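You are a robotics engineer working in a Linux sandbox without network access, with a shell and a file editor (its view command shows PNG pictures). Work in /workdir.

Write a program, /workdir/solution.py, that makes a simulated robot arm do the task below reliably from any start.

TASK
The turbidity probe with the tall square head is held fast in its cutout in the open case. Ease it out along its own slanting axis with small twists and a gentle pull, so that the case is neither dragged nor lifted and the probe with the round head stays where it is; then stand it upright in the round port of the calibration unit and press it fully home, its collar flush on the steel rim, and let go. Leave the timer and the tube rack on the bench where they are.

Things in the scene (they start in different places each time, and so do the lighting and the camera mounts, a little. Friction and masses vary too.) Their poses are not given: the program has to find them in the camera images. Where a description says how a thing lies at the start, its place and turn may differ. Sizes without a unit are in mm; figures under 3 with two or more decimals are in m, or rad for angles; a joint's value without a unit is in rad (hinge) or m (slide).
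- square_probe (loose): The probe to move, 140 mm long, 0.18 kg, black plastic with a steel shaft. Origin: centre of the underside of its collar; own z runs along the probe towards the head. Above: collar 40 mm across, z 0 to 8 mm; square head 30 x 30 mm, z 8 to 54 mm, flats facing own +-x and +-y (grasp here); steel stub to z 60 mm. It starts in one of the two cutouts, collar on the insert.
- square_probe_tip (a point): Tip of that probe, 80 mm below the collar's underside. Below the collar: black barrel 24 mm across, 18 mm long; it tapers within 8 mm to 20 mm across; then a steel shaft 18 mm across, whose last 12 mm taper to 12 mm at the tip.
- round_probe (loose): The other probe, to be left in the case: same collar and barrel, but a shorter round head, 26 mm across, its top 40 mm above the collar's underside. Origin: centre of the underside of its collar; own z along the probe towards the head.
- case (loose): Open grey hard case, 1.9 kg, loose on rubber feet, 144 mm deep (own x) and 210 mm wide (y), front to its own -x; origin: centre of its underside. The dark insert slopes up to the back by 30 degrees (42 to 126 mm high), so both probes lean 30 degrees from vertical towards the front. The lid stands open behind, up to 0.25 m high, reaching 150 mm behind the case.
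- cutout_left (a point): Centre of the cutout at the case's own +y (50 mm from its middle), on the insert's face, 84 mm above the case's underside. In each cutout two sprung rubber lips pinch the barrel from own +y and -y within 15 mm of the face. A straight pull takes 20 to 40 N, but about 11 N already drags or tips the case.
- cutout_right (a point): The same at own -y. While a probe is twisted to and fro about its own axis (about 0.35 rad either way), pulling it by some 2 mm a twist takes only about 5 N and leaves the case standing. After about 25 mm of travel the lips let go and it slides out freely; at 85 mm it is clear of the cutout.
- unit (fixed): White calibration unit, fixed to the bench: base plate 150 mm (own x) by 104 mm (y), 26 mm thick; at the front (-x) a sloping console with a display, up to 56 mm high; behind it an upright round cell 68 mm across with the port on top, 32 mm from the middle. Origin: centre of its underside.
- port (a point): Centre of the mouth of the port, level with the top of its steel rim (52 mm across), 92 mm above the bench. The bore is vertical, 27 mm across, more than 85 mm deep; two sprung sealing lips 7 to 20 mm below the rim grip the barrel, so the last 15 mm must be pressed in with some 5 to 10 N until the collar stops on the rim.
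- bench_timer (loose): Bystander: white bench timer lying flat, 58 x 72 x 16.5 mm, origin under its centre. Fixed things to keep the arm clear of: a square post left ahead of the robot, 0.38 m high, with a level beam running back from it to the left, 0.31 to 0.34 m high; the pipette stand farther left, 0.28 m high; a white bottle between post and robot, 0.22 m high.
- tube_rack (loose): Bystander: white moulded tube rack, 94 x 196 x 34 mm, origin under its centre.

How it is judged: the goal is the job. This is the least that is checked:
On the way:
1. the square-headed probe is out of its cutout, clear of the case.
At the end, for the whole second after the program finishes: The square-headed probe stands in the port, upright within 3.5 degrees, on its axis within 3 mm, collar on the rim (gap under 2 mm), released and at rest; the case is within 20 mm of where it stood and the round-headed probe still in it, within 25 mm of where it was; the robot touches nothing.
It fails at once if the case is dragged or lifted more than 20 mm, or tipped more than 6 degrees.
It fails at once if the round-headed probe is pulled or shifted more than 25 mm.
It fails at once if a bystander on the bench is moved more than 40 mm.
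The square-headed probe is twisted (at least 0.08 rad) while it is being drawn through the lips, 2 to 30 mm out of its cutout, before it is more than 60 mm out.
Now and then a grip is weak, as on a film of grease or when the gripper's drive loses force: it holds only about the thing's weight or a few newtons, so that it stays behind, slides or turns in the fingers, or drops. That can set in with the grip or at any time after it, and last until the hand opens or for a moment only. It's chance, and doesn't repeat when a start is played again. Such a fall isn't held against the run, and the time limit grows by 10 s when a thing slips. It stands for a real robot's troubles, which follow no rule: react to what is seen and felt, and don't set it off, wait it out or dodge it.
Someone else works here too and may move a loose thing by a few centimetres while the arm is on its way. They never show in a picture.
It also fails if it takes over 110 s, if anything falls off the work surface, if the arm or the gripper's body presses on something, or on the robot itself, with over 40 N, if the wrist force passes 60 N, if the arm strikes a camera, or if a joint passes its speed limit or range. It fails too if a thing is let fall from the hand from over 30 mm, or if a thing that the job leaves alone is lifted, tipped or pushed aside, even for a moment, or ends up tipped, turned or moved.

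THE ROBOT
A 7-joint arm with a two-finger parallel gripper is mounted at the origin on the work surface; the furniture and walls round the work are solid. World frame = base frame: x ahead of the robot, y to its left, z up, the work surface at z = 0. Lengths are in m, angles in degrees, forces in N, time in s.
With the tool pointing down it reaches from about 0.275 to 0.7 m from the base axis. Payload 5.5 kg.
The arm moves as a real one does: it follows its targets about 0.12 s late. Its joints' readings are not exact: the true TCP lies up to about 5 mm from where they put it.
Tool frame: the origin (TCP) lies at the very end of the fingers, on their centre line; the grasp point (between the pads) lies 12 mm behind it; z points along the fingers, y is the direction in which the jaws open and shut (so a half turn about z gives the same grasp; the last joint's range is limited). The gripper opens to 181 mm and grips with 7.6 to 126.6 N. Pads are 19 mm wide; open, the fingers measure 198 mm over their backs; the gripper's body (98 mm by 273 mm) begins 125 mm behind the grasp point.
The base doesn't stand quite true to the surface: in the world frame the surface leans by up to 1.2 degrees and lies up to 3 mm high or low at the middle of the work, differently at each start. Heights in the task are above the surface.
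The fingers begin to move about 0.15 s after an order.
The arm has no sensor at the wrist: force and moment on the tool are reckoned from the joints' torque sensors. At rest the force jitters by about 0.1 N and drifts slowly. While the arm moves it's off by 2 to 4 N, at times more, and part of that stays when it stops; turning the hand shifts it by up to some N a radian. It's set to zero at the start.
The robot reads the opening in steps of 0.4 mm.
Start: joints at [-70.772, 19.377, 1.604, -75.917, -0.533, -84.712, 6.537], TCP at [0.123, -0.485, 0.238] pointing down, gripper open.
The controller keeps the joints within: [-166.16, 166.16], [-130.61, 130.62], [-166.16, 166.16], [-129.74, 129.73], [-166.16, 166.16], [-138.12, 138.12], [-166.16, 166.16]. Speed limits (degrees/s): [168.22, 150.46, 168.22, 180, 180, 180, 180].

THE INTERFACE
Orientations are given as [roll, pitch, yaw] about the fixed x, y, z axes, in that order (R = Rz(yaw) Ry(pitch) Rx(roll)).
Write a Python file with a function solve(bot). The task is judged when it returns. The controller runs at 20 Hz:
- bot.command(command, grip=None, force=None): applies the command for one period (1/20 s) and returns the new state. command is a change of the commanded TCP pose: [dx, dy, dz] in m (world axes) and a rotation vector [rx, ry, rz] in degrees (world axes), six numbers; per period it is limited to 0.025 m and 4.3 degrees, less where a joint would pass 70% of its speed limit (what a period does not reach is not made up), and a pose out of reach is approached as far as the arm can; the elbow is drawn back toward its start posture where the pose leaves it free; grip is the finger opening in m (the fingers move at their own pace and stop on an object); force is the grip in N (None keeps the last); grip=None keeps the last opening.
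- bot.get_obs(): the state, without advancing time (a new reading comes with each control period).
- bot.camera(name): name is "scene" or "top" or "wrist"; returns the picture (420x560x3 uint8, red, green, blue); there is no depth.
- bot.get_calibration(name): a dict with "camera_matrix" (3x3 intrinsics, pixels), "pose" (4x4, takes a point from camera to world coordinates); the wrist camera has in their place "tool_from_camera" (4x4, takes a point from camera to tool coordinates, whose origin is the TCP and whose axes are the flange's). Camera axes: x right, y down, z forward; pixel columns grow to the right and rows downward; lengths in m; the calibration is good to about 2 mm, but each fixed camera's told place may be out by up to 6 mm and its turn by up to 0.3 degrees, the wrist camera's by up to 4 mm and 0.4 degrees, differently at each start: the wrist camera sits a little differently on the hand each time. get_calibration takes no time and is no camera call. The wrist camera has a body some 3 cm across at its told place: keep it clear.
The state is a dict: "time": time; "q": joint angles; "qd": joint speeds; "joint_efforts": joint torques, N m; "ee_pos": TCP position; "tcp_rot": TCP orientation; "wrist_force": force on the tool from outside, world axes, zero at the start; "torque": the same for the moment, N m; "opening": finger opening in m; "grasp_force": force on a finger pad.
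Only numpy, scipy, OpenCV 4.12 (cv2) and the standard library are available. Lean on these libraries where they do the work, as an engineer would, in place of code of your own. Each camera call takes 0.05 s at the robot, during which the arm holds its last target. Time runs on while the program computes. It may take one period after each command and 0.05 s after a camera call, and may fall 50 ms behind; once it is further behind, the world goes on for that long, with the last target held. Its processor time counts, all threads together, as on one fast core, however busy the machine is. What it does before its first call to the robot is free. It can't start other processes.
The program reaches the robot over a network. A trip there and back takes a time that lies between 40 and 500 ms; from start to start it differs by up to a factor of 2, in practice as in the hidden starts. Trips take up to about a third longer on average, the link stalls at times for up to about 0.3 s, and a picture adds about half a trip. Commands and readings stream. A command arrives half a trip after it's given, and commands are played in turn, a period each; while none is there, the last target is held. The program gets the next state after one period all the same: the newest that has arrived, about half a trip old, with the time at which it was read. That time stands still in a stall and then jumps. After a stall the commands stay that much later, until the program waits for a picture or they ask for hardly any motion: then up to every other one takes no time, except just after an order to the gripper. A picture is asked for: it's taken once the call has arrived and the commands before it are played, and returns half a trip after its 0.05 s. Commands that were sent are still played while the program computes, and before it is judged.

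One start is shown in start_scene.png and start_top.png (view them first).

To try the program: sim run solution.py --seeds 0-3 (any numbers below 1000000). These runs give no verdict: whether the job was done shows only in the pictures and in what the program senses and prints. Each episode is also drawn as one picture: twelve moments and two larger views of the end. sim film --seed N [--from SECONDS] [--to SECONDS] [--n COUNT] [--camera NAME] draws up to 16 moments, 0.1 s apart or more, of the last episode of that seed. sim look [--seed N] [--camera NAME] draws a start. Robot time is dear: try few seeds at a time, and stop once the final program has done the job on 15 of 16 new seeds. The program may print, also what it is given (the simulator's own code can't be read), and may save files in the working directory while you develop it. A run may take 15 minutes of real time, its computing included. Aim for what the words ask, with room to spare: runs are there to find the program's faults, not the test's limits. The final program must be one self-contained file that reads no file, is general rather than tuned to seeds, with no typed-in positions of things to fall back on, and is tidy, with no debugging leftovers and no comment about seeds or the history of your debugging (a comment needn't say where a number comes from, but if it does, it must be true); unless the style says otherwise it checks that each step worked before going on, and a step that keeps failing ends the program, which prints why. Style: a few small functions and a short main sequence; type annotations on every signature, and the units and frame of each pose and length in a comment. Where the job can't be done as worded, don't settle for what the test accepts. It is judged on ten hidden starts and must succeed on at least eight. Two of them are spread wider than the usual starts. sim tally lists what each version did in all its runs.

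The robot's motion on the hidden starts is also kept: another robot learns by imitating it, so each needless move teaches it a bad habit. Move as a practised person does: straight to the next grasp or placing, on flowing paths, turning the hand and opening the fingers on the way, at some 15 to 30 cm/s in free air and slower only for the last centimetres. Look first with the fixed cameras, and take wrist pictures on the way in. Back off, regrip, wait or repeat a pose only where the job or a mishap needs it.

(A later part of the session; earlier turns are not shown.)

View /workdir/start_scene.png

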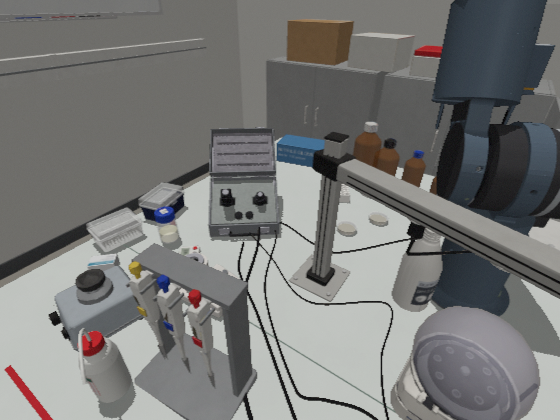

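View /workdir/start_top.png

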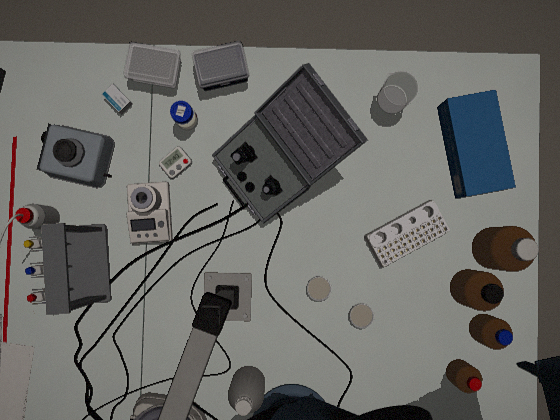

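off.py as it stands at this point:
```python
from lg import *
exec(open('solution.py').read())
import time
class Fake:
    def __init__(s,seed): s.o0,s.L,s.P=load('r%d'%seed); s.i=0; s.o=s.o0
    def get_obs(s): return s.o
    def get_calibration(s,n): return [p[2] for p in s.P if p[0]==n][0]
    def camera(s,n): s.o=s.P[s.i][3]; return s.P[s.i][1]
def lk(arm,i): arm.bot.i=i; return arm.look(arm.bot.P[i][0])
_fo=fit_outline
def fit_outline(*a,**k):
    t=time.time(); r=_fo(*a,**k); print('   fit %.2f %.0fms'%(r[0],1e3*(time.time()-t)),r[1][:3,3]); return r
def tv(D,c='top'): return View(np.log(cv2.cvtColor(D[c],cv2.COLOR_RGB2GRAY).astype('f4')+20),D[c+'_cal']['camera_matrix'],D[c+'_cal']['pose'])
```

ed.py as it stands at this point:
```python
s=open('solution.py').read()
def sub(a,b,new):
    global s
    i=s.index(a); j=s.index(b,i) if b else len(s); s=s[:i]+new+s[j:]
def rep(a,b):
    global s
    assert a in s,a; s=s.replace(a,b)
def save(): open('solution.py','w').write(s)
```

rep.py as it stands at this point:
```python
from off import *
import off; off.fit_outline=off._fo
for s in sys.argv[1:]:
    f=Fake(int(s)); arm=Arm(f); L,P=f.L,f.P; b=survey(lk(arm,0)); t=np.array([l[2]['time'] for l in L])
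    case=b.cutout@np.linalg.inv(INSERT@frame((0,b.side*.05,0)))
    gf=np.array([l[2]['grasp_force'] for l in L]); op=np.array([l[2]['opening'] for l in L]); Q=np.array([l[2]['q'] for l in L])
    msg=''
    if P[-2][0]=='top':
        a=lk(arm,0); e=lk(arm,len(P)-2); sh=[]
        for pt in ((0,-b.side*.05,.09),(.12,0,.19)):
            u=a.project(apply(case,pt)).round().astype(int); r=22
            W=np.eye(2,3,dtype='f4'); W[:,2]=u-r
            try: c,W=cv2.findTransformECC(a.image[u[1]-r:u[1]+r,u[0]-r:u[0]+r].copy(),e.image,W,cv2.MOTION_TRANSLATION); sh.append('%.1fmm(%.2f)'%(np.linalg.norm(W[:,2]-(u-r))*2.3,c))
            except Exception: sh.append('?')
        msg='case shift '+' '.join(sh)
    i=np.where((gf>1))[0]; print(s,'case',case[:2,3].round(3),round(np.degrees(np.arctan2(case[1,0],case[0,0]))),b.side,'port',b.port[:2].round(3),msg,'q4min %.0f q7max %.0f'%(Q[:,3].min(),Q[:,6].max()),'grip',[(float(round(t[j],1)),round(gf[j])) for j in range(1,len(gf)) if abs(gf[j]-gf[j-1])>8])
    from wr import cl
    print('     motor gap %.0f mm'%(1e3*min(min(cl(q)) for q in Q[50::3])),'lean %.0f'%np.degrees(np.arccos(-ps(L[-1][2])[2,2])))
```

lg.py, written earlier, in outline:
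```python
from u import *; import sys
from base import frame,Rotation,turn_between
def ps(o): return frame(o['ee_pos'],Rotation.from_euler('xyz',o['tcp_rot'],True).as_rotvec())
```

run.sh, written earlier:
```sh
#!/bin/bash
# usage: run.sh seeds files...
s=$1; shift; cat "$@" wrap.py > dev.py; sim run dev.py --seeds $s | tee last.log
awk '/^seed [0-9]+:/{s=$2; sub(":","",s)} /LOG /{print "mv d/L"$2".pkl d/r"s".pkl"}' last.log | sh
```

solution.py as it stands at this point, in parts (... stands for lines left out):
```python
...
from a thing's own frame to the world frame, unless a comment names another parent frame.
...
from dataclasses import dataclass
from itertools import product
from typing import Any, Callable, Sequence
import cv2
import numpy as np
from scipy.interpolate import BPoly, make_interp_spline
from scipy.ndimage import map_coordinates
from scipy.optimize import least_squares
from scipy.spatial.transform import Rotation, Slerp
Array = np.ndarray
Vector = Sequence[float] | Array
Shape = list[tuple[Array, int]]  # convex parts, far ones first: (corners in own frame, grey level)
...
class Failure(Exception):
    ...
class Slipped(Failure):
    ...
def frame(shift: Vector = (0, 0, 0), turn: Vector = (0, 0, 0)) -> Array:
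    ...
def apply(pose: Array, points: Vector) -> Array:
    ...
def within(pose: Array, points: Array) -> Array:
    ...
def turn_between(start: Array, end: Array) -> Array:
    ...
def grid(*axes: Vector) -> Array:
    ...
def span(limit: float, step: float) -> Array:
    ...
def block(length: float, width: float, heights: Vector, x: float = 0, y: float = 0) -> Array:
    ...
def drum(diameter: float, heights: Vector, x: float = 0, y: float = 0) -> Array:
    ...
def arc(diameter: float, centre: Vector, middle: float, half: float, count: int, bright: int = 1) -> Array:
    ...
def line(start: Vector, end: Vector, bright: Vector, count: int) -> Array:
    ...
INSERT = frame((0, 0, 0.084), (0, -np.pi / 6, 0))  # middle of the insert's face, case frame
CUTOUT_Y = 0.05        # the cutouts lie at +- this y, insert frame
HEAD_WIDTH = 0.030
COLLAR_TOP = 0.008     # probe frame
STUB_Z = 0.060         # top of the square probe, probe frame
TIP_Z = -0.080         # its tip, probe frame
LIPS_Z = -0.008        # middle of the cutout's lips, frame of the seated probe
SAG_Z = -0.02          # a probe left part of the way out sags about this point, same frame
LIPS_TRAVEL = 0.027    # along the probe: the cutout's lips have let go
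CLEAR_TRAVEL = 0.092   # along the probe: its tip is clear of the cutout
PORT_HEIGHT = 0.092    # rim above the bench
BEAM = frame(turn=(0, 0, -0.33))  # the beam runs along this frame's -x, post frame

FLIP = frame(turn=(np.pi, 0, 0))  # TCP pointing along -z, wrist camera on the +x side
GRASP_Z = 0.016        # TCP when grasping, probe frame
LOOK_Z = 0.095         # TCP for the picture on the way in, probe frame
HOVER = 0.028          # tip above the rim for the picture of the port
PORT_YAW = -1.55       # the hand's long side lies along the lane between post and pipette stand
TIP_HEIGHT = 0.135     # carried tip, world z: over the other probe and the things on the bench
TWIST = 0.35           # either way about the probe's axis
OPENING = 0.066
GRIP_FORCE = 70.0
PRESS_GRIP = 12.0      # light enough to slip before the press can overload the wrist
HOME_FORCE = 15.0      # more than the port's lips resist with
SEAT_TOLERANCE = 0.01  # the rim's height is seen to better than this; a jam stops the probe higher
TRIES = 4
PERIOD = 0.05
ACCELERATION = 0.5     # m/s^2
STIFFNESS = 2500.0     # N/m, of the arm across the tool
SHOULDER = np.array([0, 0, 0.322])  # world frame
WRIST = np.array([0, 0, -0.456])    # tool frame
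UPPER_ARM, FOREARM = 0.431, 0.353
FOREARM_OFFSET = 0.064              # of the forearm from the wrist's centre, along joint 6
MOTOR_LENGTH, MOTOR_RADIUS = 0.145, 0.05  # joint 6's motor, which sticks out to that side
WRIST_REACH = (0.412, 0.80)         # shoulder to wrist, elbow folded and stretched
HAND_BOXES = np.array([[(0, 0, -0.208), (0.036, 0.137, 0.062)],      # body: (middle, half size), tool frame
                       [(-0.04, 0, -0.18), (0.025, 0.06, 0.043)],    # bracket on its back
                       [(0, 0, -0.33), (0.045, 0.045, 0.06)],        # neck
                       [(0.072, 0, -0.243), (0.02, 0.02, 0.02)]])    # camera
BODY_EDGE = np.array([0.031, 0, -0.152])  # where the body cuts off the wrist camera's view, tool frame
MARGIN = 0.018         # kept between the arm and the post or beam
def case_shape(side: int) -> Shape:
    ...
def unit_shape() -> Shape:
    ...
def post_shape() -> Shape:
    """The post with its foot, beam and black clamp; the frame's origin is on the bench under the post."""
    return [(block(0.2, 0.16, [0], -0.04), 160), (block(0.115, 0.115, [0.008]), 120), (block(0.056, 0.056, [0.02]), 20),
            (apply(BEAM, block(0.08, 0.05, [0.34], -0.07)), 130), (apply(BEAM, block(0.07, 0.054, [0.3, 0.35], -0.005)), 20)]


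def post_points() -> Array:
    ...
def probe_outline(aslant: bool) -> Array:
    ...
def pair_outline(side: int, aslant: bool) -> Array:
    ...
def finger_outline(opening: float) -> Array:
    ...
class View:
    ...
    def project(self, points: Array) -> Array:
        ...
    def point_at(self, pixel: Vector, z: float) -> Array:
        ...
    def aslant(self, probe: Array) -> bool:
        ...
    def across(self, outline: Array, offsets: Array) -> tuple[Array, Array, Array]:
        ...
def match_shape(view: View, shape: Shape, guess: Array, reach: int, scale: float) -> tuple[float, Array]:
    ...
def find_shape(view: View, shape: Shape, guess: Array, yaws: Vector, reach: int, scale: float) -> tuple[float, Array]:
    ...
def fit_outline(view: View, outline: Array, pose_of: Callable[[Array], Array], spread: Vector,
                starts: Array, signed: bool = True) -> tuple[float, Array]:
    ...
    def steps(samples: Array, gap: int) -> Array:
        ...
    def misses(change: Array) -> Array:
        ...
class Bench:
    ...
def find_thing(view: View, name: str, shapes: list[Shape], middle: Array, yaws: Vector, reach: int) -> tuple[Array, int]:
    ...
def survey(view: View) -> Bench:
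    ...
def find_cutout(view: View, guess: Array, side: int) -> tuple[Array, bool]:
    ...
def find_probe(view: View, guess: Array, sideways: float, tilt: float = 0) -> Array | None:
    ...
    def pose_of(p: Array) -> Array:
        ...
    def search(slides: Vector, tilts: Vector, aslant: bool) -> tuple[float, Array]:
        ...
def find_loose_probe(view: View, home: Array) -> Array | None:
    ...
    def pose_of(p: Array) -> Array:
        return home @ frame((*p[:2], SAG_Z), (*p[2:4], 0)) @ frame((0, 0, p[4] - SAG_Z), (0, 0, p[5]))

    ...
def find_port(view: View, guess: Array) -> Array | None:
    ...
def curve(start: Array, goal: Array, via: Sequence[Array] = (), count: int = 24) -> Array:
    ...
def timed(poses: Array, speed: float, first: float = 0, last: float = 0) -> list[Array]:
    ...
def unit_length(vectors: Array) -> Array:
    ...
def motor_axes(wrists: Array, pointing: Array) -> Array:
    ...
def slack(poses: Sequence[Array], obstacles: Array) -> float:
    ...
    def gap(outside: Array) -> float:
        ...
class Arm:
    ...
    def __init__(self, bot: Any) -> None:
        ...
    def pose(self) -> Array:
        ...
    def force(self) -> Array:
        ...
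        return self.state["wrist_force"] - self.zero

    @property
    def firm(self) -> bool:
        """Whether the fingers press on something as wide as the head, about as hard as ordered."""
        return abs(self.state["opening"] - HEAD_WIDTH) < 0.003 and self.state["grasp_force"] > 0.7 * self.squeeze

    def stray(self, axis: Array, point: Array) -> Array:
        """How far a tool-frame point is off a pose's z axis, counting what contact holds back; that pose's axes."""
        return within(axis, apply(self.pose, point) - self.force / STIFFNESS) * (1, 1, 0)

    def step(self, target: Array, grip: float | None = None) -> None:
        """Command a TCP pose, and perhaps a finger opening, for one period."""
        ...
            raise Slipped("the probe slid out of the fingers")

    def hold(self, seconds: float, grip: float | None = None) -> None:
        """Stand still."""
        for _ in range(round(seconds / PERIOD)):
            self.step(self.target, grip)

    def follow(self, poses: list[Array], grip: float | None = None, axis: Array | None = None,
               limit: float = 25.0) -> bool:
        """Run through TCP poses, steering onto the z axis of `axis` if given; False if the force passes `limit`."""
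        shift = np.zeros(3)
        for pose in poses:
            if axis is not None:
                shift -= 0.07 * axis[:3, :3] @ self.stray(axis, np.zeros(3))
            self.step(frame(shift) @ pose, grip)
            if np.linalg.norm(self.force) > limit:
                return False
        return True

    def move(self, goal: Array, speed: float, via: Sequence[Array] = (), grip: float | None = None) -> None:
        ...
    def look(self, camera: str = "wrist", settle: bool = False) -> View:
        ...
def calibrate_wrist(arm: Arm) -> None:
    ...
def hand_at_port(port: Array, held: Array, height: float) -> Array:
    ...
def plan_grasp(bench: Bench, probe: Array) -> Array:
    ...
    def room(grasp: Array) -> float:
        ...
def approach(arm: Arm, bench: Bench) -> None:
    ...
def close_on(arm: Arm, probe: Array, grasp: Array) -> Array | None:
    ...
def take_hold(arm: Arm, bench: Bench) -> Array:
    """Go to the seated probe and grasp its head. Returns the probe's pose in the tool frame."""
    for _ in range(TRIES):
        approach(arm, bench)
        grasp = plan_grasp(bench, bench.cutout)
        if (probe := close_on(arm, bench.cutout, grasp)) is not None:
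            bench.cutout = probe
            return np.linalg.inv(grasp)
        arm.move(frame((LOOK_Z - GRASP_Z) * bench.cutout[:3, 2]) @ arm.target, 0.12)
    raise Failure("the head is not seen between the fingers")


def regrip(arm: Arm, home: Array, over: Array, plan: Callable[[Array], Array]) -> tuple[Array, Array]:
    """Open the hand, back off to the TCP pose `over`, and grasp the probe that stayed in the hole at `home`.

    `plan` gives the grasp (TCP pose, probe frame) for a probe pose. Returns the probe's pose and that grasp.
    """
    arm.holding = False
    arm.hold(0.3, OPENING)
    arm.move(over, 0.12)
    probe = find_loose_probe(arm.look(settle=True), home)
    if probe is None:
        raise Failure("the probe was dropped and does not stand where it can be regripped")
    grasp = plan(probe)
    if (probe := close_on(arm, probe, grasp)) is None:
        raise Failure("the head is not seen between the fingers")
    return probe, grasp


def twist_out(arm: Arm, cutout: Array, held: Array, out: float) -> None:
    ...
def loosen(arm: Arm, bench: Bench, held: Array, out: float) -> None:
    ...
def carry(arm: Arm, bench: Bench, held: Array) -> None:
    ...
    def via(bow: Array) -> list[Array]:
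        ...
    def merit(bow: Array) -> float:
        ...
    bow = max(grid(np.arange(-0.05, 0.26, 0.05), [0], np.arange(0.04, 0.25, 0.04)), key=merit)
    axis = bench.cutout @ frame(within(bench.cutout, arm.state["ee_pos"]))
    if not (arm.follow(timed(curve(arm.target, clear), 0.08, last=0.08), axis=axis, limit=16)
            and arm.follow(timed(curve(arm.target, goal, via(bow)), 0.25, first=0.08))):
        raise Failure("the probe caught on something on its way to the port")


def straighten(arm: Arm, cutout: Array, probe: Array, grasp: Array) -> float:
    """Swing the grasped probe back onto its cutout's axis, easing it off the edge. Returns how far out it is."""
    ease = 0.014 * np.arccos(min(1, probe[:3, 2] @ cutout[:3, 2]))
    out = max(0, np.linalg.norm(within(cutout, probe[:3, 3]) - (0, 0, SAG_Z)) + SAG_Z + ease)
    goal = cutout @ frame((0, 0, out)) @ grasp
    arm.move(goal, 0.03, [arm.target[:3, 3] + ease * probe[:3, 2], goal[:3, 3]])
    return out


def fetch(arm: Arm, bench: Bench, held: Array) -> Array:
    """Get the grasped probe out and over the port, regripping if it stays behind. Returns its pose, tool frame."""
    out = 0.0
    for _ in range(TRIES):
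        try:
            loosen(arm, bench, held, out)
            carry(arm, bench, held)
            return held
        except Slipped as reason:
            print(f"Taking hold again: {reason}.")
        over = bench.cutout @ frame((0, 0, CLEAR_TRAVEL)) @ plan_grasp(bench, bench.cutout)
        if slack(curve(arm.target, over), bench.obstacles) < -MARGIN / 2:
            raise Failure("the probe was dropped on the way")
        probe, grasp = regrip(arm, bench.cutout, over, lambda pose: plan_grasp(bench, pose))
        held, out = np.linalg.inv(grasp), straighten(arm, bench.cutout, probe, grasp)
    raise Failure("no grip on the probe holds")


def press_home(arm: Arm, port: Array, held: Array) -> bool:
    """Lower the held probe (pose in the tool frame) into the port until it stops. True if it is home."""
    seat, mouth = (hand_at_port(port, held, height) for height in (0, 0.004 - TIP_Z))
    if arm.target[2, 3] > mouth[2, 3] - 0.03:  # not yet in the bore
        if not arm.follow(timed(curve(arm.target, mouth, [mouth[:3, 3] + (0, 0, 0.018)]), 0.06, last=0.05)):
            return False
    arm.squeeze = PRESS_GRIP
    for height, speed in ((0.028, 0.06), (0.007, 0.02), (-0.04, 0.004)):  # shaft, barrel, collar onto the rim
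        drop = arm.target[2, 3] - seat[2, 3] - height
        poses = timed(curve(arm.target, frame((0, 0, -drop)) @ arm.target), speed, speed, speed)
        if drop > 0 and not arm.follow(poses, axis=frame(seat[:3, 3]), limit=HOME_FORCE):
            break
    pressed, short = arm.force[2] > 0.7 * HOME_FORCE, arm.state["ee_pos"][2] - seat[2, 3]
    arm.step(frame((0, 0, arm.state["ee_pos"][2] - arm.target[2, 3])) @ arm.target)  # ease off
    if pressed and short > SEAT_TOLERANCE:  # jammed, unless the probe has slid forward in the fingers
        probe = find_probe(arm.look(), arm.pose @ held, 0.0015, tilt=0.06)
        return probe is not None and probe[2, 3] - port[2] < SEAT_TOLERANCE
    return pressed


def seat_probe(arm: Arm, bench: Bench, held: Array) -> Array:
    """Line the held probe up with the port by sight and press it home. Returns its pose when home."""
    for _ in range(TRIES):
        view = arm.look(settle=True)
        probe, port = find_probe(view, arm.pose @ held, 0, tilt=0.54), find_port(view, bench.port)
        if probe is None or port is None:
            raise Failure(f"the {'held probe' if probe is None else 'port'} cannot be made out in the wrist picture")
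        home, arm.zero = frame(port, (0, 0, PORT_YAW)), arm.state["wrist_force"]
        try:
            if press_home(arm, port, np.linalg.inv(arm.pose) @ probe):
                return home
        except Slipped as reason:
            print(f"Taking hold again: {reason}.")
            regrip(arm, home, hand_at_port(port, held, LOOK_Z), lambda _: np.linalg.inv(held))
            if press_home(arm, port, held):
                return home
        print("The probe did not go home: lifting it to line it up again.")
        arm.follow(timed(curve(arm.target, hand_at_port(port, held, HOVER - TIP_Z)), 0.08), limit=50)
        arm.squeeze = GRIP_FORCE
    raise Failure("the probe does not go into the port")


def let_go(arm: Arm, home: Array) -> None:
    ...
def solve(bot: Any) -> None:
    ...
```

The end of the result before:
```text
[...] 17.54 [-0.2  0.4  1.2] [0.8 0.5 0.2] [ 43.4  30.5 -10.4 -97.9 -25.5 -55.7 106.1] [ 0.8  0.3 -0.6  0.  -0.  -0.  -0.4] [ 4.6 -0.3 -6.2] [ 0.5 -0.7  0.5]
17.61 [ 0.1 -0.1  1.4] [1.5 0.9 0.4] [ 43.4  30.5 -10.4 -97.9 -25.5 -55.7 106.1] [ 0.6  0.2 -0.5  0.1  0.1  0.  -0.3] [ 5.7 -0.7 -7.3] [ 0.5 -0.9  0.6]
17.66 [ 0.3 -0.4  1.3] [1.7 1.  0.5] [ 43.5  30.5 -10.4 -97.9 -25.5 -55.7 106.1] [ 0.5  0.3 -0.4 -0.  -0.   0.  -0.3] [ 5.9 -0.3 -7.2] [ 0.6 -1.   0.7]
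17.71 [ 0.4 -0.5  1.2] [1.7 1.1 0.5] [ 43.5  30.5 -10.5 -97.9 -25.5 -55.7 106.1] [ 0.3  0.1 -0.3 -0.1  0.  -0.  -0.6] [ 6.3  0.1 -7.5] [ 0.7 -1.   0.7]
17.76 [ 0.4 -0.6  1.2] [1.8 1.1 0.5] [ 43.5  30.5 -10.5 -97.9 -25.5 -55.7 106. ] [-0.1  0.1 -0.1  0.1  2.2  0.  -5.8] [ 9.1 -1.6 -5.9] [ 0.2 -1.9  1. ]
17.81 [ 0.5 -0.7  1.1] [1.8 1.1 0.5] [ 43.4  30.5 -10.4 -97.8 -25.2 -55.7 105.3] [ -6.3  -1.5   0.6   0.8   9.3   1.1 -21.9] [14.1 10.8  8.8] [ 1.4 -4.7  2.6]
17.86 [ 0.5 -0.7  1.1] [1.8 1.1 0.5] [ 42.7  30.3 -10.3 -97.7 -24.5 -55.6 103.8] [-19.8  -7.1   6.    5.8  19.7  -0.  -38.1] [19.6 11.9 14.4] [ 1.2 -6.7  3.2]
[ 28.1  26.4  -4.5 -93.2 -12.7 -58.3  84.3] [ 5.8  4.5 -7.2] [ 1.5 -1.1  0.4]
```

```bash
cd /workdir && cat > t1.py <<'E'
from off import *
import off
np.set_printoptions(precision=1,suppress=True,linewidth=200)
for s in (10,11,13,14,15,17,19):
    f=Fake(s); arm=Arm(f); P=f.P
    if len(P)<9: continue
    b=survey(lk(arm,0)); f.i=1; calibrate_wrist(arm)
    c,_=find_cutout(lk(arm,2),b.cutout,b.side); c2=find_probe(lk(arm,4),c,.009)
    if c2 is None: continue
    print('seed',s,[round(p[3]['time'],1) for p in P])
    for i in range(5,min(9,len(P))):
        if P[i][0]=='wrist' and P[i][3]['opening']>.06 and P[i][4]==P[i-1][4]:
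            for z in (-.02,-.008):
                off.SAG_Z=z; p=find_loose_probe(lk(arm,i),c2)
                if p is not None:
                    r=np.linalg.inv(c2)@p; print('  ',i,z,r[:3,3]*1e3,np.degrees(Rotation.from_matrix(r[:3,:3]).as_rotvec()),'cross',1e3*(r[2,3]-r[0,3]*r[2,2]/r[0,2]))
            break
E
python3 t1.py
```

```text
   fit 1.00 33ms [-0. -0.  0.]
   fit 1.00 44ms [ 0.6 -0.   0.1]
   fit 1.00 20ms [0.6 0.  0.1]
seed 10 [0.3, 0.9, 4.5, 6.1, 6.5, 15.0, 15.3, 16.8, 17.2, 20.4, 23.2, 23.6, 29.0, 29.4, 29.7, 30.1]
   fit 0.96 765ms [0.6 0.  0.1]
   6 -0.02 [-7.4 -0.2 22.8] [ -0.1 -21.    3.8] cross 3.3907290298252657
   fit 0.96 647ms [0.6 0.  0.1]
   6 -0.008 [-7.4 -0.2 22.8] [ -0.1 -21.    3.8] cross 3.359143863770248
   fit 1.00 27ms [-0.  0.  0.]
   fit 1.00 36ms [0.6 0.1 0.1]
   fit 0.98 19ms [0.6 0.1 0.1]
seed 11 [0.2, 0.8, 4.8, 6.2, 6.4, 16.1, 18.5, 18.8, 19.4, 19.7]
   fit 0.84 673ms [0.6 0.1 0.1]
   7 -0.02 [-17.1  -0.1  30.6] [  1.5 -26.    0.7] cross -4.546730628122976
   fit 0.78 742ms [0.6 0.1 0.1]
   7 -0.008 [-17.3  -0.4  30.4] [  1.2 -25.9   0.7] cross -5.337407497906551
   fit 1.00 27ms [-0.  0. -0.]
   fit 1.00 36ms [0.7 0.1 0.1]
   fit 1.00 20ms [0.7 0.1 0.1]
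seed 13 [0.2, 0.9, 5.0, 6.4, 6.7, 16.6, 18.0, 18.4, 20.0, 20.3, 24.9, 27.7, 28.1, 33.4, 33.8, 34.1, 34.5]
   fit 0.91 635ms [0.6 0.1 0.1]
   7 -0.02 [-8.8  0.6 22.2] [  0.6 -19.7 -14.4] cross -2.423713670338598
   fit 0.93 706ms [0.6 0.1 0.1]
   7 -0.008 [-7.9  1.6 23. ] [  1.7 -20.4 -14.6] cross 1.84884009883508
   fit 1.00 26ms [-0.  0. -0.]
   fit 0.98 35ms [0.6 0.  0.1]
   fit 1.00 18ms [0.6 0.  0.1]
seed 14 [0.2, 0.7, 4.2, 5.4, 5.7, 9.3, 9.5, 10.7, 10.9, 19.3, 22.4, 22.6]
   fit 0.98 630ms [0.6 0.  0.1]
   6 -0.02 [-1.3  0.2  0.7] [ 0.7 -1.2  3. ] cross -57.60977689621648
   fit 0.98 632ms [0.6 0.  0.1]
   6 -0.008 [-1.2  0.2  0.7] [ 0.7 -1.2  3. ] cross -57.62208946719526
   fit 1.00 26ms [-0. -0. -0.]
   fit 1.00 36ms [0.6 0.1 0.1]
   fit 1.00 20ms [0.6 0.1 0.1]
seed 15 [0.2, 0.8, 4.4, 5.7, 5.9, 15.8, 17.2, 17.5, 19.4, 19.7, 23.9, 26.6, 26.8, 33.0, 33.2, 33.4, 33.7]
   fit 0.93 728ms [0.6 0.1 0.1]
   7 -0.02 [-7.7 -2.8 24.3] [  1.9 -20.7  16.3] cross 3.3105815647483903
   fit 0.93 657ms [0.6 0.1 0.1]
   7 -0.008 [-7.5 -2.8 24.4] [  1.8 -20.8  16.2] cross 3.9989777215003497
   fit 1.00 26ms [ 0.  0. -0.]
   fit 1.00 36ms [ 0.6 -0.   0.1]
   fit 1.00 20ms [ 0.6 -0.   0.1]
seed 17 [0.3, 0.9, 4.5, 5.9, 6.3, 16.1, 18.8, 19.2, 21.4, 21.7, 23.5, 23.8]
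   fit 0.87 643ms [0.6 0.  0.1]
   7 -0.02 [-16.2  -3.3  31.5] [  3.1 -25.4   0. ] cross -2.4584728438630936
   fit 0.89 759ms [0.6 0.  0.1]
   7 -0.008 [-16.1  -3.3  31.7] [  3.2 -25.4  -0.1] cross -2.145708518120737
   fit 1.00 26ms [-0.  0. -0.]
   fit 0.99 33ms [0.6 0.1 0.1]
   fit 1.00 19ms [0.6 0.1 0.1]
seed 19 [0.3, 0.9, 4.8, 6.1, 6.4, 13.8, 14.1, 16.2, 16.6, 18.2, 18.5]
   fit 0.96 644ms [0.5 0.1 0.1]
   6 -0.02 [-4.  -0.6 16.2] [ -3.5 -18.1  -2.8] cross 3.982641529263793
   fit 0.96 643ms [0.5 0.1 0.1]
   6 -0.008 [-3.9 -0.3 16.1] [ -3.3 -18.1  -2.9] cross 4.026227417994053
```

```bash
cd /workdir && python3 - <<'E'
from ed import *
rep('''SAG_Z = -0.02          # a probe left part of the way out sags about this point, same frame
''','')
rep("frame((*p[:2], SAG_Z), (*p[2:4], 0)) @ frame((0, 0, p[4] - SAG_Z)","frame((*p[:2], LIPS_Z), (*p[2:4], 0)) @ frame((0, 0, p[4] - LIPS_Z)")
sub("def straighten","def fetch",'''def straighten(arm: Arm, cutout: Array, held: Array) -> float:
    """Swing the held, sagging probe slowly about the cutout's mouth onto its axis. Returns how far out it is."""
    out = max(0, -within(arm.target @ held, cutout[:3, 3])[2])
    goal = cutout @ frame((0, 0, out)) @ np.linalg.inv(held)
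    seconds = 0.3 + np.linalg.norm(turn_between(arm.target, goal)) / 0.15
    swing = curve(arm.target, goal, [arm.target[:3, 3], goal[:3, 3]], round(seconds / PERIOD))
    if not arm.follow(swing, axis=cutout, point=apply(held, (0, 0, -out))):
        raise Failure("the probe is wedged in its cutout")
    return out


''')
rep('''        probe, grasp = regrip(arm, bench.cutout, over, lambda pose: plan_grasp(bench, pose))
        held, out = np.linalg.inv(grasp), straighten(arm, bench.cutout, probe, grasp)
''','''        held = regrip(arm, bench.cutout, over, lambda pose: plan_grasp(bench, pose))
        out = straighten(arm, bench.cutout, held)
''')
rep("Array]) -> tuple[Array, Array]:\n    \"\"\"Open the hand","Array]) -> Array:\n    \"\"\"Open the hand")
rep("Returns the probe's pose and that grasp.","Returns the probe's pose in the tool frame.")
rep('''    if (probe := close_on(arm, probe, grasp)) is None:
        raise Failure("the head is not seen between the fingers")
    return probe, grasp
''','''    if close_on(arm, probe, grasp) is None:
        raise Failure("the head is not seen between the fingers")
    return np.linalg.inv(grasp)
''')
sub("    def follow(","        shift = np.zeros(3)",'''    def follow(self, poses: Sequence[Array], grip: float | None = None, axis: Array | None = None,
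               point: Vector = (0, 0, 0), limit: float = 25.0) -> bool:
        """Run through TCP poses; False if the force passes `limit`.

        If a pose `axis` is given, the tool-frame `point` is steered onto its z axis.
        """
''')
rep("self.stray(axis, np.zeros(3))","self.stray(axis, point)")
rep("def stray(self, axis: Array, point: Array)","def stray(self, axis: Array, point: Vector)")
save()
E
awk 'length>120{print FILENAME":"FNR": "$0}' solution.py
echo "w10 b30" > mode.txt; ./run.sh 19 solution.py inj.py; ./run.sh 17 solution.py inj.py; python3 rep.py 19 17
```

```text
solution.py:151:                (drum(0.016, [0.05], -0.061, -0.036), 80), *((drum(0.01, [0.05], -0.0865, y), 85) for y in span(0.02, 0.02))]
solution.py:158:             (apply(BEAM, block(0.08, 0.05, [0.34], -0.07)), 130), (apply(BEAM, block(0.07, 0.054, [0.3, 0.35], -0.005)), 20)]
solution.py:300: def find_thing(view: View, name: str, shapes: list[Shape], middle: Array, yaws: Vector, reach: int) -> tuple[Array, int]:
solution.py:349:         share, pose = max((search(np.arange(-0.036, 0.025, 0.006), span(tilt, 0.06), aslant) for aslant in (False, True)),
solution.py:355:     """Pose of the square probe left part of the way out of a hole, where it sags, or None; `home` is its seated pose."""
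seed 19: ran (39.99 s, 1.33 s of it while the program computed)
  peaks (forces smoothed over 0.04 s; joint_speed as a share of its limit): {'wrist_N': 24.88, 'joint_speed': 0.4}
  printed:
    INJECT w10
      t=1.0 fit40 1.00 [-1.   0.2 -0.4]
      t=4.9 fit84 0.99 [552.2  65.5  84.2]
      t=6.5 fit46 0.89 [550.1  66.5  83.3]
    Taking hold again: the grip has lost its force.
      t=15.0 fit46 0.96 [542.2  77.3  96.1]
      t=16.6 fit46 0.93 [541.6  76.6  94.8]
      t=23.7 fit46 0.82 [540.4  83.3 107.6]
      t=26.9 fit46 0.91 [567.  361.  202.7]
      t=26.9 fit52 0.71 [564.7 353.7  95.1]
      t=29.6 fit46 0.94 [563.  354.  107.3]
    The probe did not go home: lifting it to line it up again.
      t=31.6 fit46 0.87 [564.2 357.1 205. ]
      t=31.6 fit52 0.75 [565.  353.9  94.7]
      t=38.0 fit46 0.96 [565.5 356.2  92.5]
    The probe is home in the port.
    LOG 925514
seed 19 drawn, picture: /workdir/pics/film_55_19.png
1 run
seed 17: ran (39.49 s, 1.39 s of it while the program computed)
  peaks (forces smoothed over 0.04 s; joint_speed as a share of its limit): {'wrist_N': 23.24, 'joint_speed': 0.42}
  printed:
    INJECT b30
      t=1.0 fit40 1.00 [ 1.8  2.  -3.2]
      t=4.7 fit104 1.00 [586.8  -8.6  82.3]
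      t=6.4 fit66 1.00 [585.1  -7.2  82.4]
      t=16.1 fit66 1.00 [5.736e+02 1.000e-01 1.070e+02]
    Taking hold again: the probe slid out of the fingers.
      t=20.0 fit46 0.89 [561.6  11.  102.2]
      t=21.7 fit46 0.89 [560.8  11.6  99.5]
      t=26.3 fit46 0.91 [570.5   5.7 111. ]
      t=30.0 fit46 0.83 [411.9 374.9 199.1]
      t=30.0 fit52 0.83 [416.9 370.3  98.1]
      t=37.4 fit46 0.98 [416.4 372.9  93.8]
    The probe is home in the port.
    LOG a45b9e
seed 17 drawn, picture: /workdir/pics/film_56_17.png
1 run
19 case [0.592 0.099] -53 -1 port [0.567 0.359] case shift 3.0mm(0.99) 3.6mm(0.96) q4min -103 q7max 115 grip [(7.5, 70), (11.2, 4), (17.5, 70), (27.6, 12), (31.8, 70), (32.4, 12), (36.6, 0)]
     motor gap 92 mm lean 20
17 case [0.613 0.026] -46 -1 port [0.411 0.373] case shift 1.0mm(1.00) 0.6mm(0.97) q4min -117 q7max 116 grip [(7.3, 70), (17.1, 20), (17.1, 0), (22.6, 70), (30.6, 12), (35.9, 0)]
     motor gap 12 mm lean 23
```

```bash
cd /workdir && python3 - <<'E'
from lg import *
plot(19,26,38,'p19.png'); plot(17,21.5,29,'p17.png')
E
```

View /workdir/p19.png

View /workdir/pics/film_55_19.png

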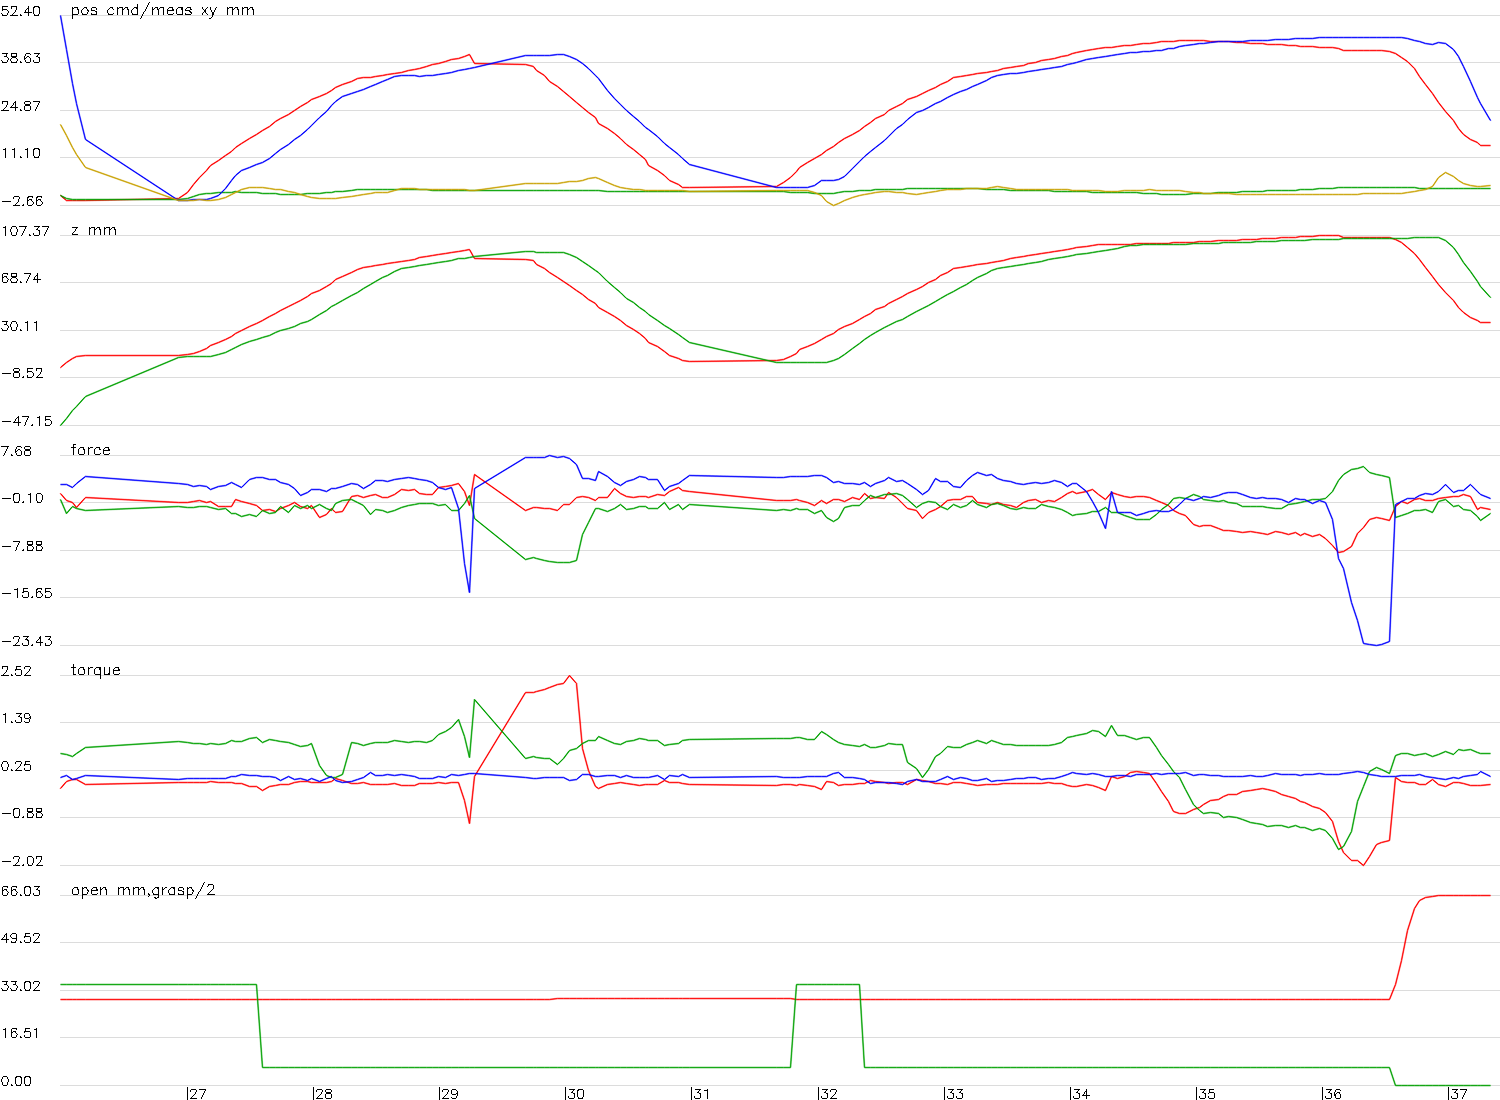

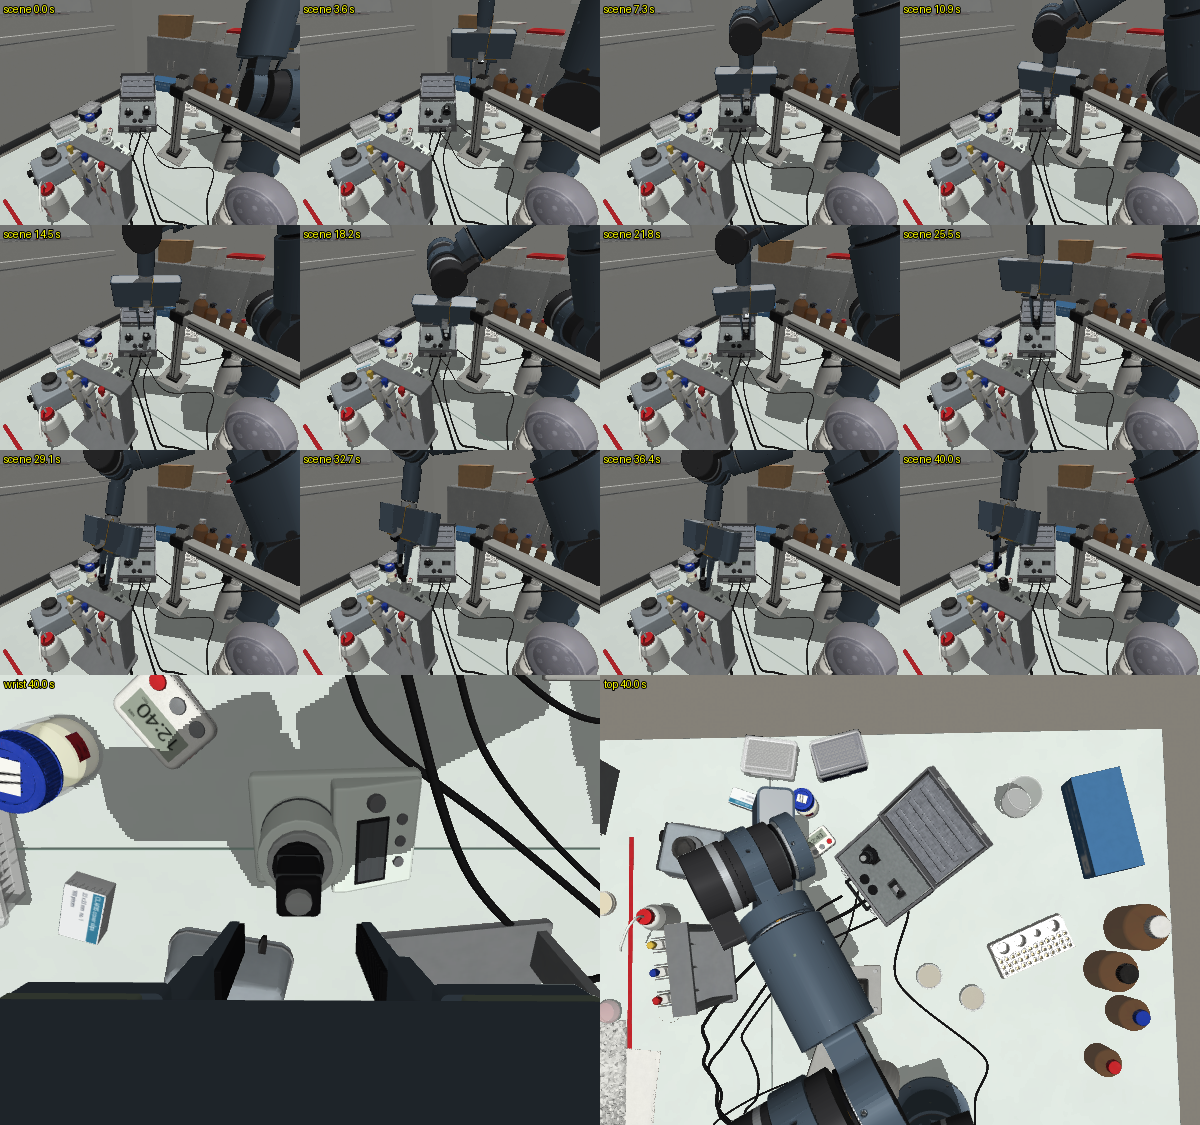

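```bash
cd /workdir && python3 - <<'E'
from ed import *
sub("def press_home","def seat_probe",'''def push_down(arm: Arm, port: Array, held: Array) -> bool:
    """Push the held probe (pose in the tool frame) down the bore until it stops. True if it is home."""
    seat = hand_at_port(port, held, 0)
    for height, speed in ((0.028, 0.06), (0.007, 0.02), (-0.04, 0.004)):  # shaft, barrel, collar onto the rim
        drop = arm.target[2, 3] - seat[2, 3] - height
        poses = timed(curve(arm.target, frame((0, 0, -drop)) @ arm.target), speed, speed, speed)
        if drop > 0 and not arm.follow(poses, axis=frame(seat[:3, 3]), limit=HOME_FORCE):
            break
    pressed, short = arm.force[2] > 0.7 * HOME_FORCE, arm.state["ee_pos"][2] - seat[2, 3]
    arm.step(frame((0, 0, arm.state["ee_pos"][2] - arm.target[2, 3])) @ arm.target)  # ease off
    if pressed and short > SEAT_TOLERANCE:  # caught, unless the probe has slid forward in the fingers
        probe = find_probe(arm.look(), arm.pose @ held, 0.0015, tilt=0.06)
        return probe is not None and probe[2, 3] - port[2] < SEAT_TOLERANCE
    return pressed


def press_home(arm: Arm, port: Array, held: Array) -> bool:
    """Put the held probe (pose in the tool frame) into the port and press it down. True if it is home."""
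    mouth = hand_at_port(port, held, 0.004 - TIP_Z)
    if arm.target[2, 3] > mouth[2, 3] - 0.03:  # not yet in the bore
        if not arm.follow(timed(curve(arm.target, mouth, [mouth[:3, 3] + (0, 0, 0.018)]), 0.06, last=0.05)):
            return False
    arm.squeeze = PRESS_GRIP
    return any(push_down(arm, port, held) for _ in range(2))  # the barrel may catch for a moment on the lips


''')
rep('''               (drum(0.016, [0.05], -0.061, -0.036), 80), *((drum(0.01, [0.05], -0.0865, y), 85) for y in span(0.02, 0.02))]
    return [*console, (drum(0.066, [0.088]), 165), (drum(0.052, [PORT_HEIGHT]), 145), (drum(0.027, [PORT_HEIGHT]), 45)]
''','''               (drum(0.016, [0.05], -0.061, -0.036), 80)]
    buttons = [(drum(0.01, [0.05], -0.0865, y), 85) for y in span(0.02, 0.02)]
    cell = [(drum(0.066, [0.088]), 165), (drum(0.052, [PORT_HEIGHT]), 145), (drum(0.027, [PORT_HEIGHT]), 45)]
    return console + buttons + cell
''')
rep('''    return [(block(0.2, 0.16, [0], -0.04), 160), (block(0.115, 0.115, [0.008]), 120), (block(0.056, 0.056, [0.02]), 20),
            (apply(BEAM, block(0.08, 0.05, [0.34], -0.07)), 130), (apply(BEAM, block(0.07, 0.054, [0.3, 0.35], -0.005)), 20)]
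''','''    foot = [(block(0.2, 0.16, [0], -0.04), 160), (block(0.115, 0.115, [0.008]), 120), (block(0.056, 0.056, [0.02]), 20)]
    top = [(block(0.08, 0.05, [0.34], -0.07), 130), (block(0.07, 0.054, [0.3, 0.35], -0.005), 20)]
    return foot + [(apply(BEAM, corners), grey) for corners, grey in top]
''')
rep("middle: Array, yaws: Vector, reach: int) -> tuple[Array, int]:","middle: Array, yaws: Vector,\n               reach: int) -> tuple[Array, int]:")
rep('''        share, pose = max((search(np.arange(-0.036, 0.025, 0.006), span(tilt, 0.06), aslant) for aslant in (False, True)),
                          key=lambda fit: fit[0])''','''        slides, tilts = np.arange(-0.036, 0.025, 0.006), span(tilt, 0.06)
        share, pose = max((search(slides, tilts, aslant) for aslant in (False, True)), key=lambda fit: fit[0])''')
rep("Pose of the square probe left part of the way out of a hole, where it sags, or None; `home` is its seated pose.","Pose of the square probe that sags part of the way out of a hole, or None; `home` is its seated pose.")
save()
E
awk 'length>120{print FILENAME":"FNR": "$0}' solution.py
python3 - <<'E'
import ast,re
s=open('/workdir/solution.py').read(); t=ast.parse(s)
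for n in ast.walk(t):
    if isinstance(n,ast.FunctionDef):
        if n.returns is None or any(a.annotation is None and a.arg!='self' for a in n.args.args): print('ann',n.name)
names=set(re.findall(r'\b[A-Z][A-Z_]{2,}\b',s))|{n.name for n in ast.walk(t) if isinstance(n,(ast.FunctionDef,ast.ClassDef))}|{a.name for n in t.body if isinstance(n,ast.ImportFrom) for a in n.names}
print([n for n in names if len(re.findall(r'\b'+n+r'\b',s))<2])
E
sim run solution.py --seeds 20-23
```

```text
['TM_CCOEFF_NORMED', 'INTER_AREA', 'INTER_LINEAR', '__init__', 'WARP_INVERSE_MAP', 'BORDER_REFLECT']
seed 20: ran (31.45 s, 0.55 s of it while the program computed)
  peaks (forces smoothed over 0.04 s; joint_speed as a share of its limit): {'wrist_N': 34.22, 'joint_speed': 0.42}
  printed:
    The probe is home in the port.
seed 21: ran (25.75 s, 0.57 s of it while the program computed)
  peaks (forces smoothed over 0.04 s; joint_speed as a share of its limit): {'wrist_N': 22.0, 'joint_speed': 0.42}
  printed:
    The probe is home in the port.
seed 22: ran (27.73 s, 0.55 s of it while the program computed)
  peaks (forces smoothed over 0.04 s; joint_speed as a share of its limit): {'wrist_N': 20.73, 'joint_speed': 0.42}
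  printed:
    The probe is home in the port.
seed 23: ran (24.82 s, 0.57 s of it while the program computed)
  peaks (forces smoothed over 0.04 s; joint_speed as a share of its limit): {'wrist_N': 26.64, 'joint_speed': 0.42}
  printed:
    The probe is home in the port.
seed 20 drawn, picture: /workdir/pics/film_60_20.png
seed 21 drawn, picture: /workdir/pics/film_60_21.png
seed 22 drawn, picture: /workdir/pics/film_60_22.png
seed 23 drawn, picture: /workdir/pics/film_60_23.png
4 run
```

View /workdir/pics/film_60_20.png

View /workdir/pics/film_60_22.png

```bash
cd /workdir && sim tally | tail -3
```

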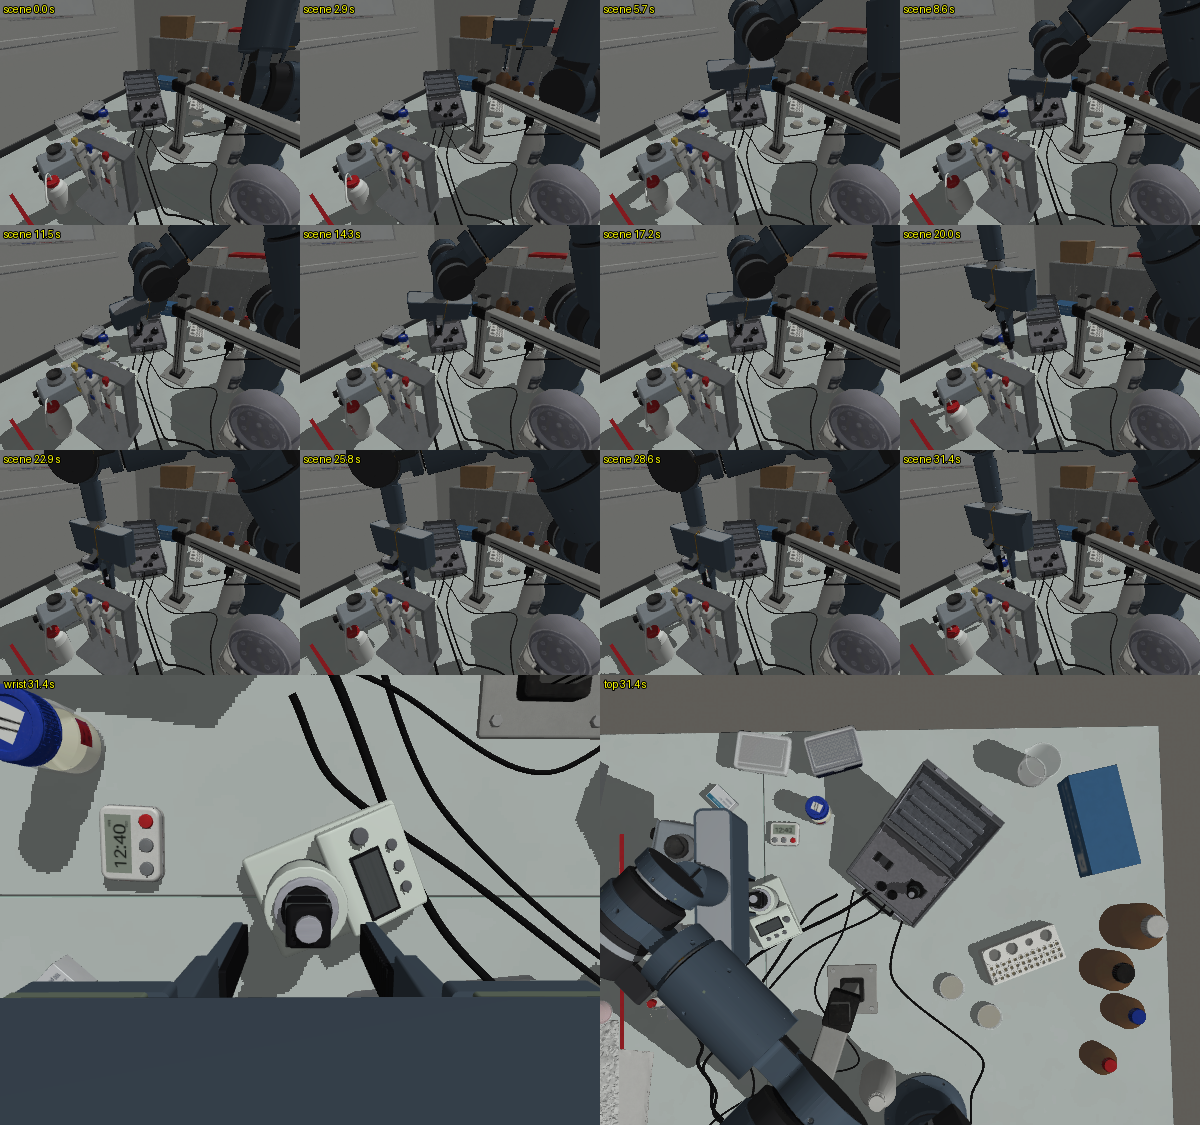

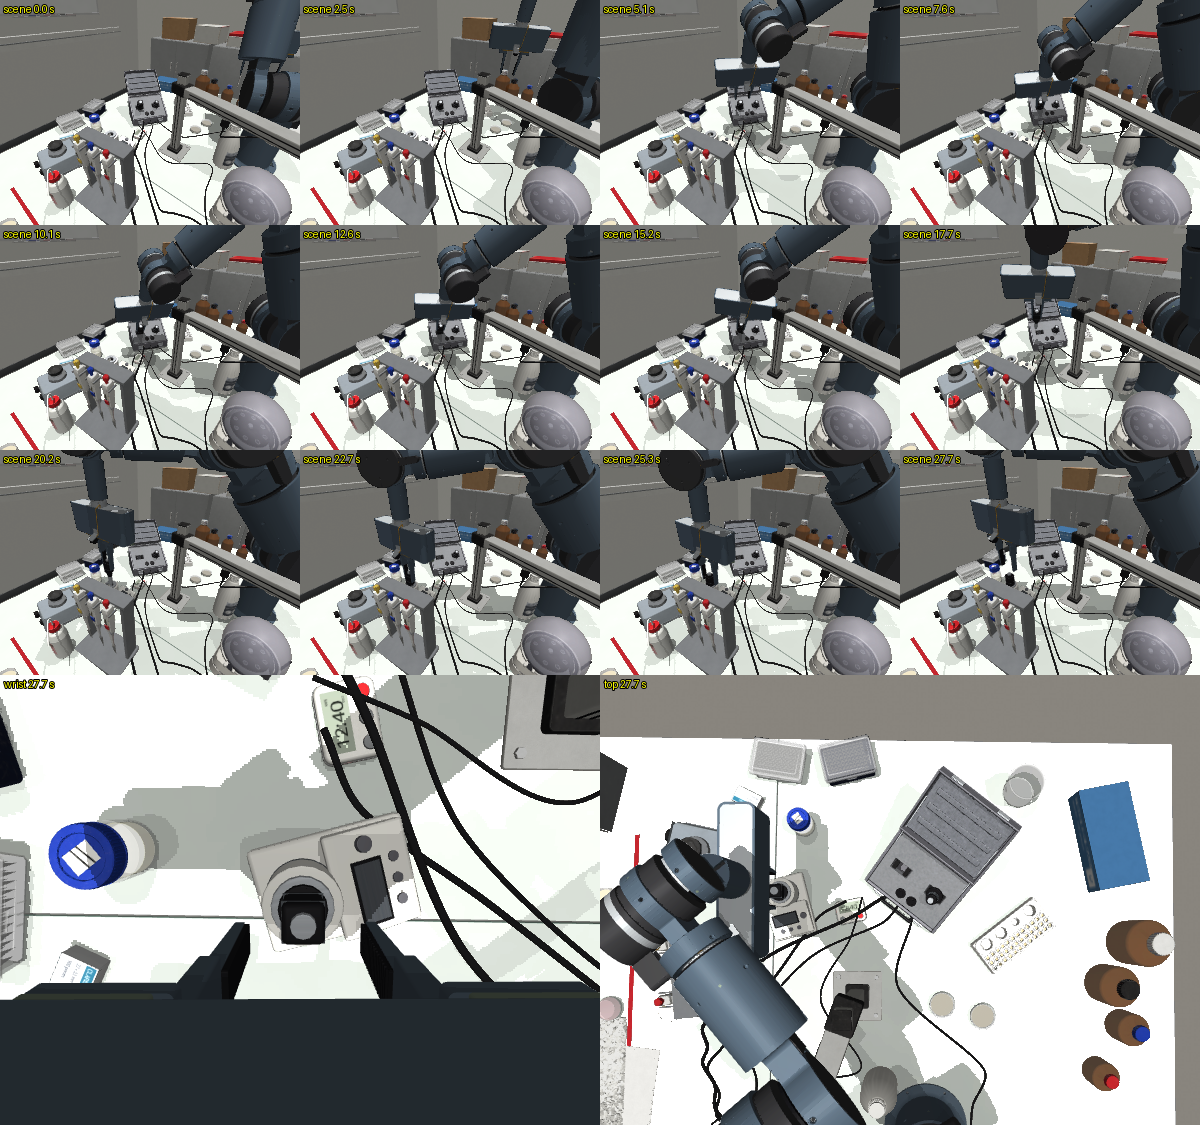

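```text
version 14, dev.py: 2 runs, on seeds 17,19; peak wrist force 25 N, highest fall 18 mm, largest shift of a thing to be left alone 4 mm
version 15, dev.py: 2 runs, on seeds 17,19; peak wrist force 25 N, highest fall 16 mm, largest shift of a thing to be left alone 6 mm
version 16, solution.py as it stands: 4 runs, on seeds 20-23; peak wrist force 34 N, highest fall 0 mm, largest shift of a thing to be left alone 1 mm
```

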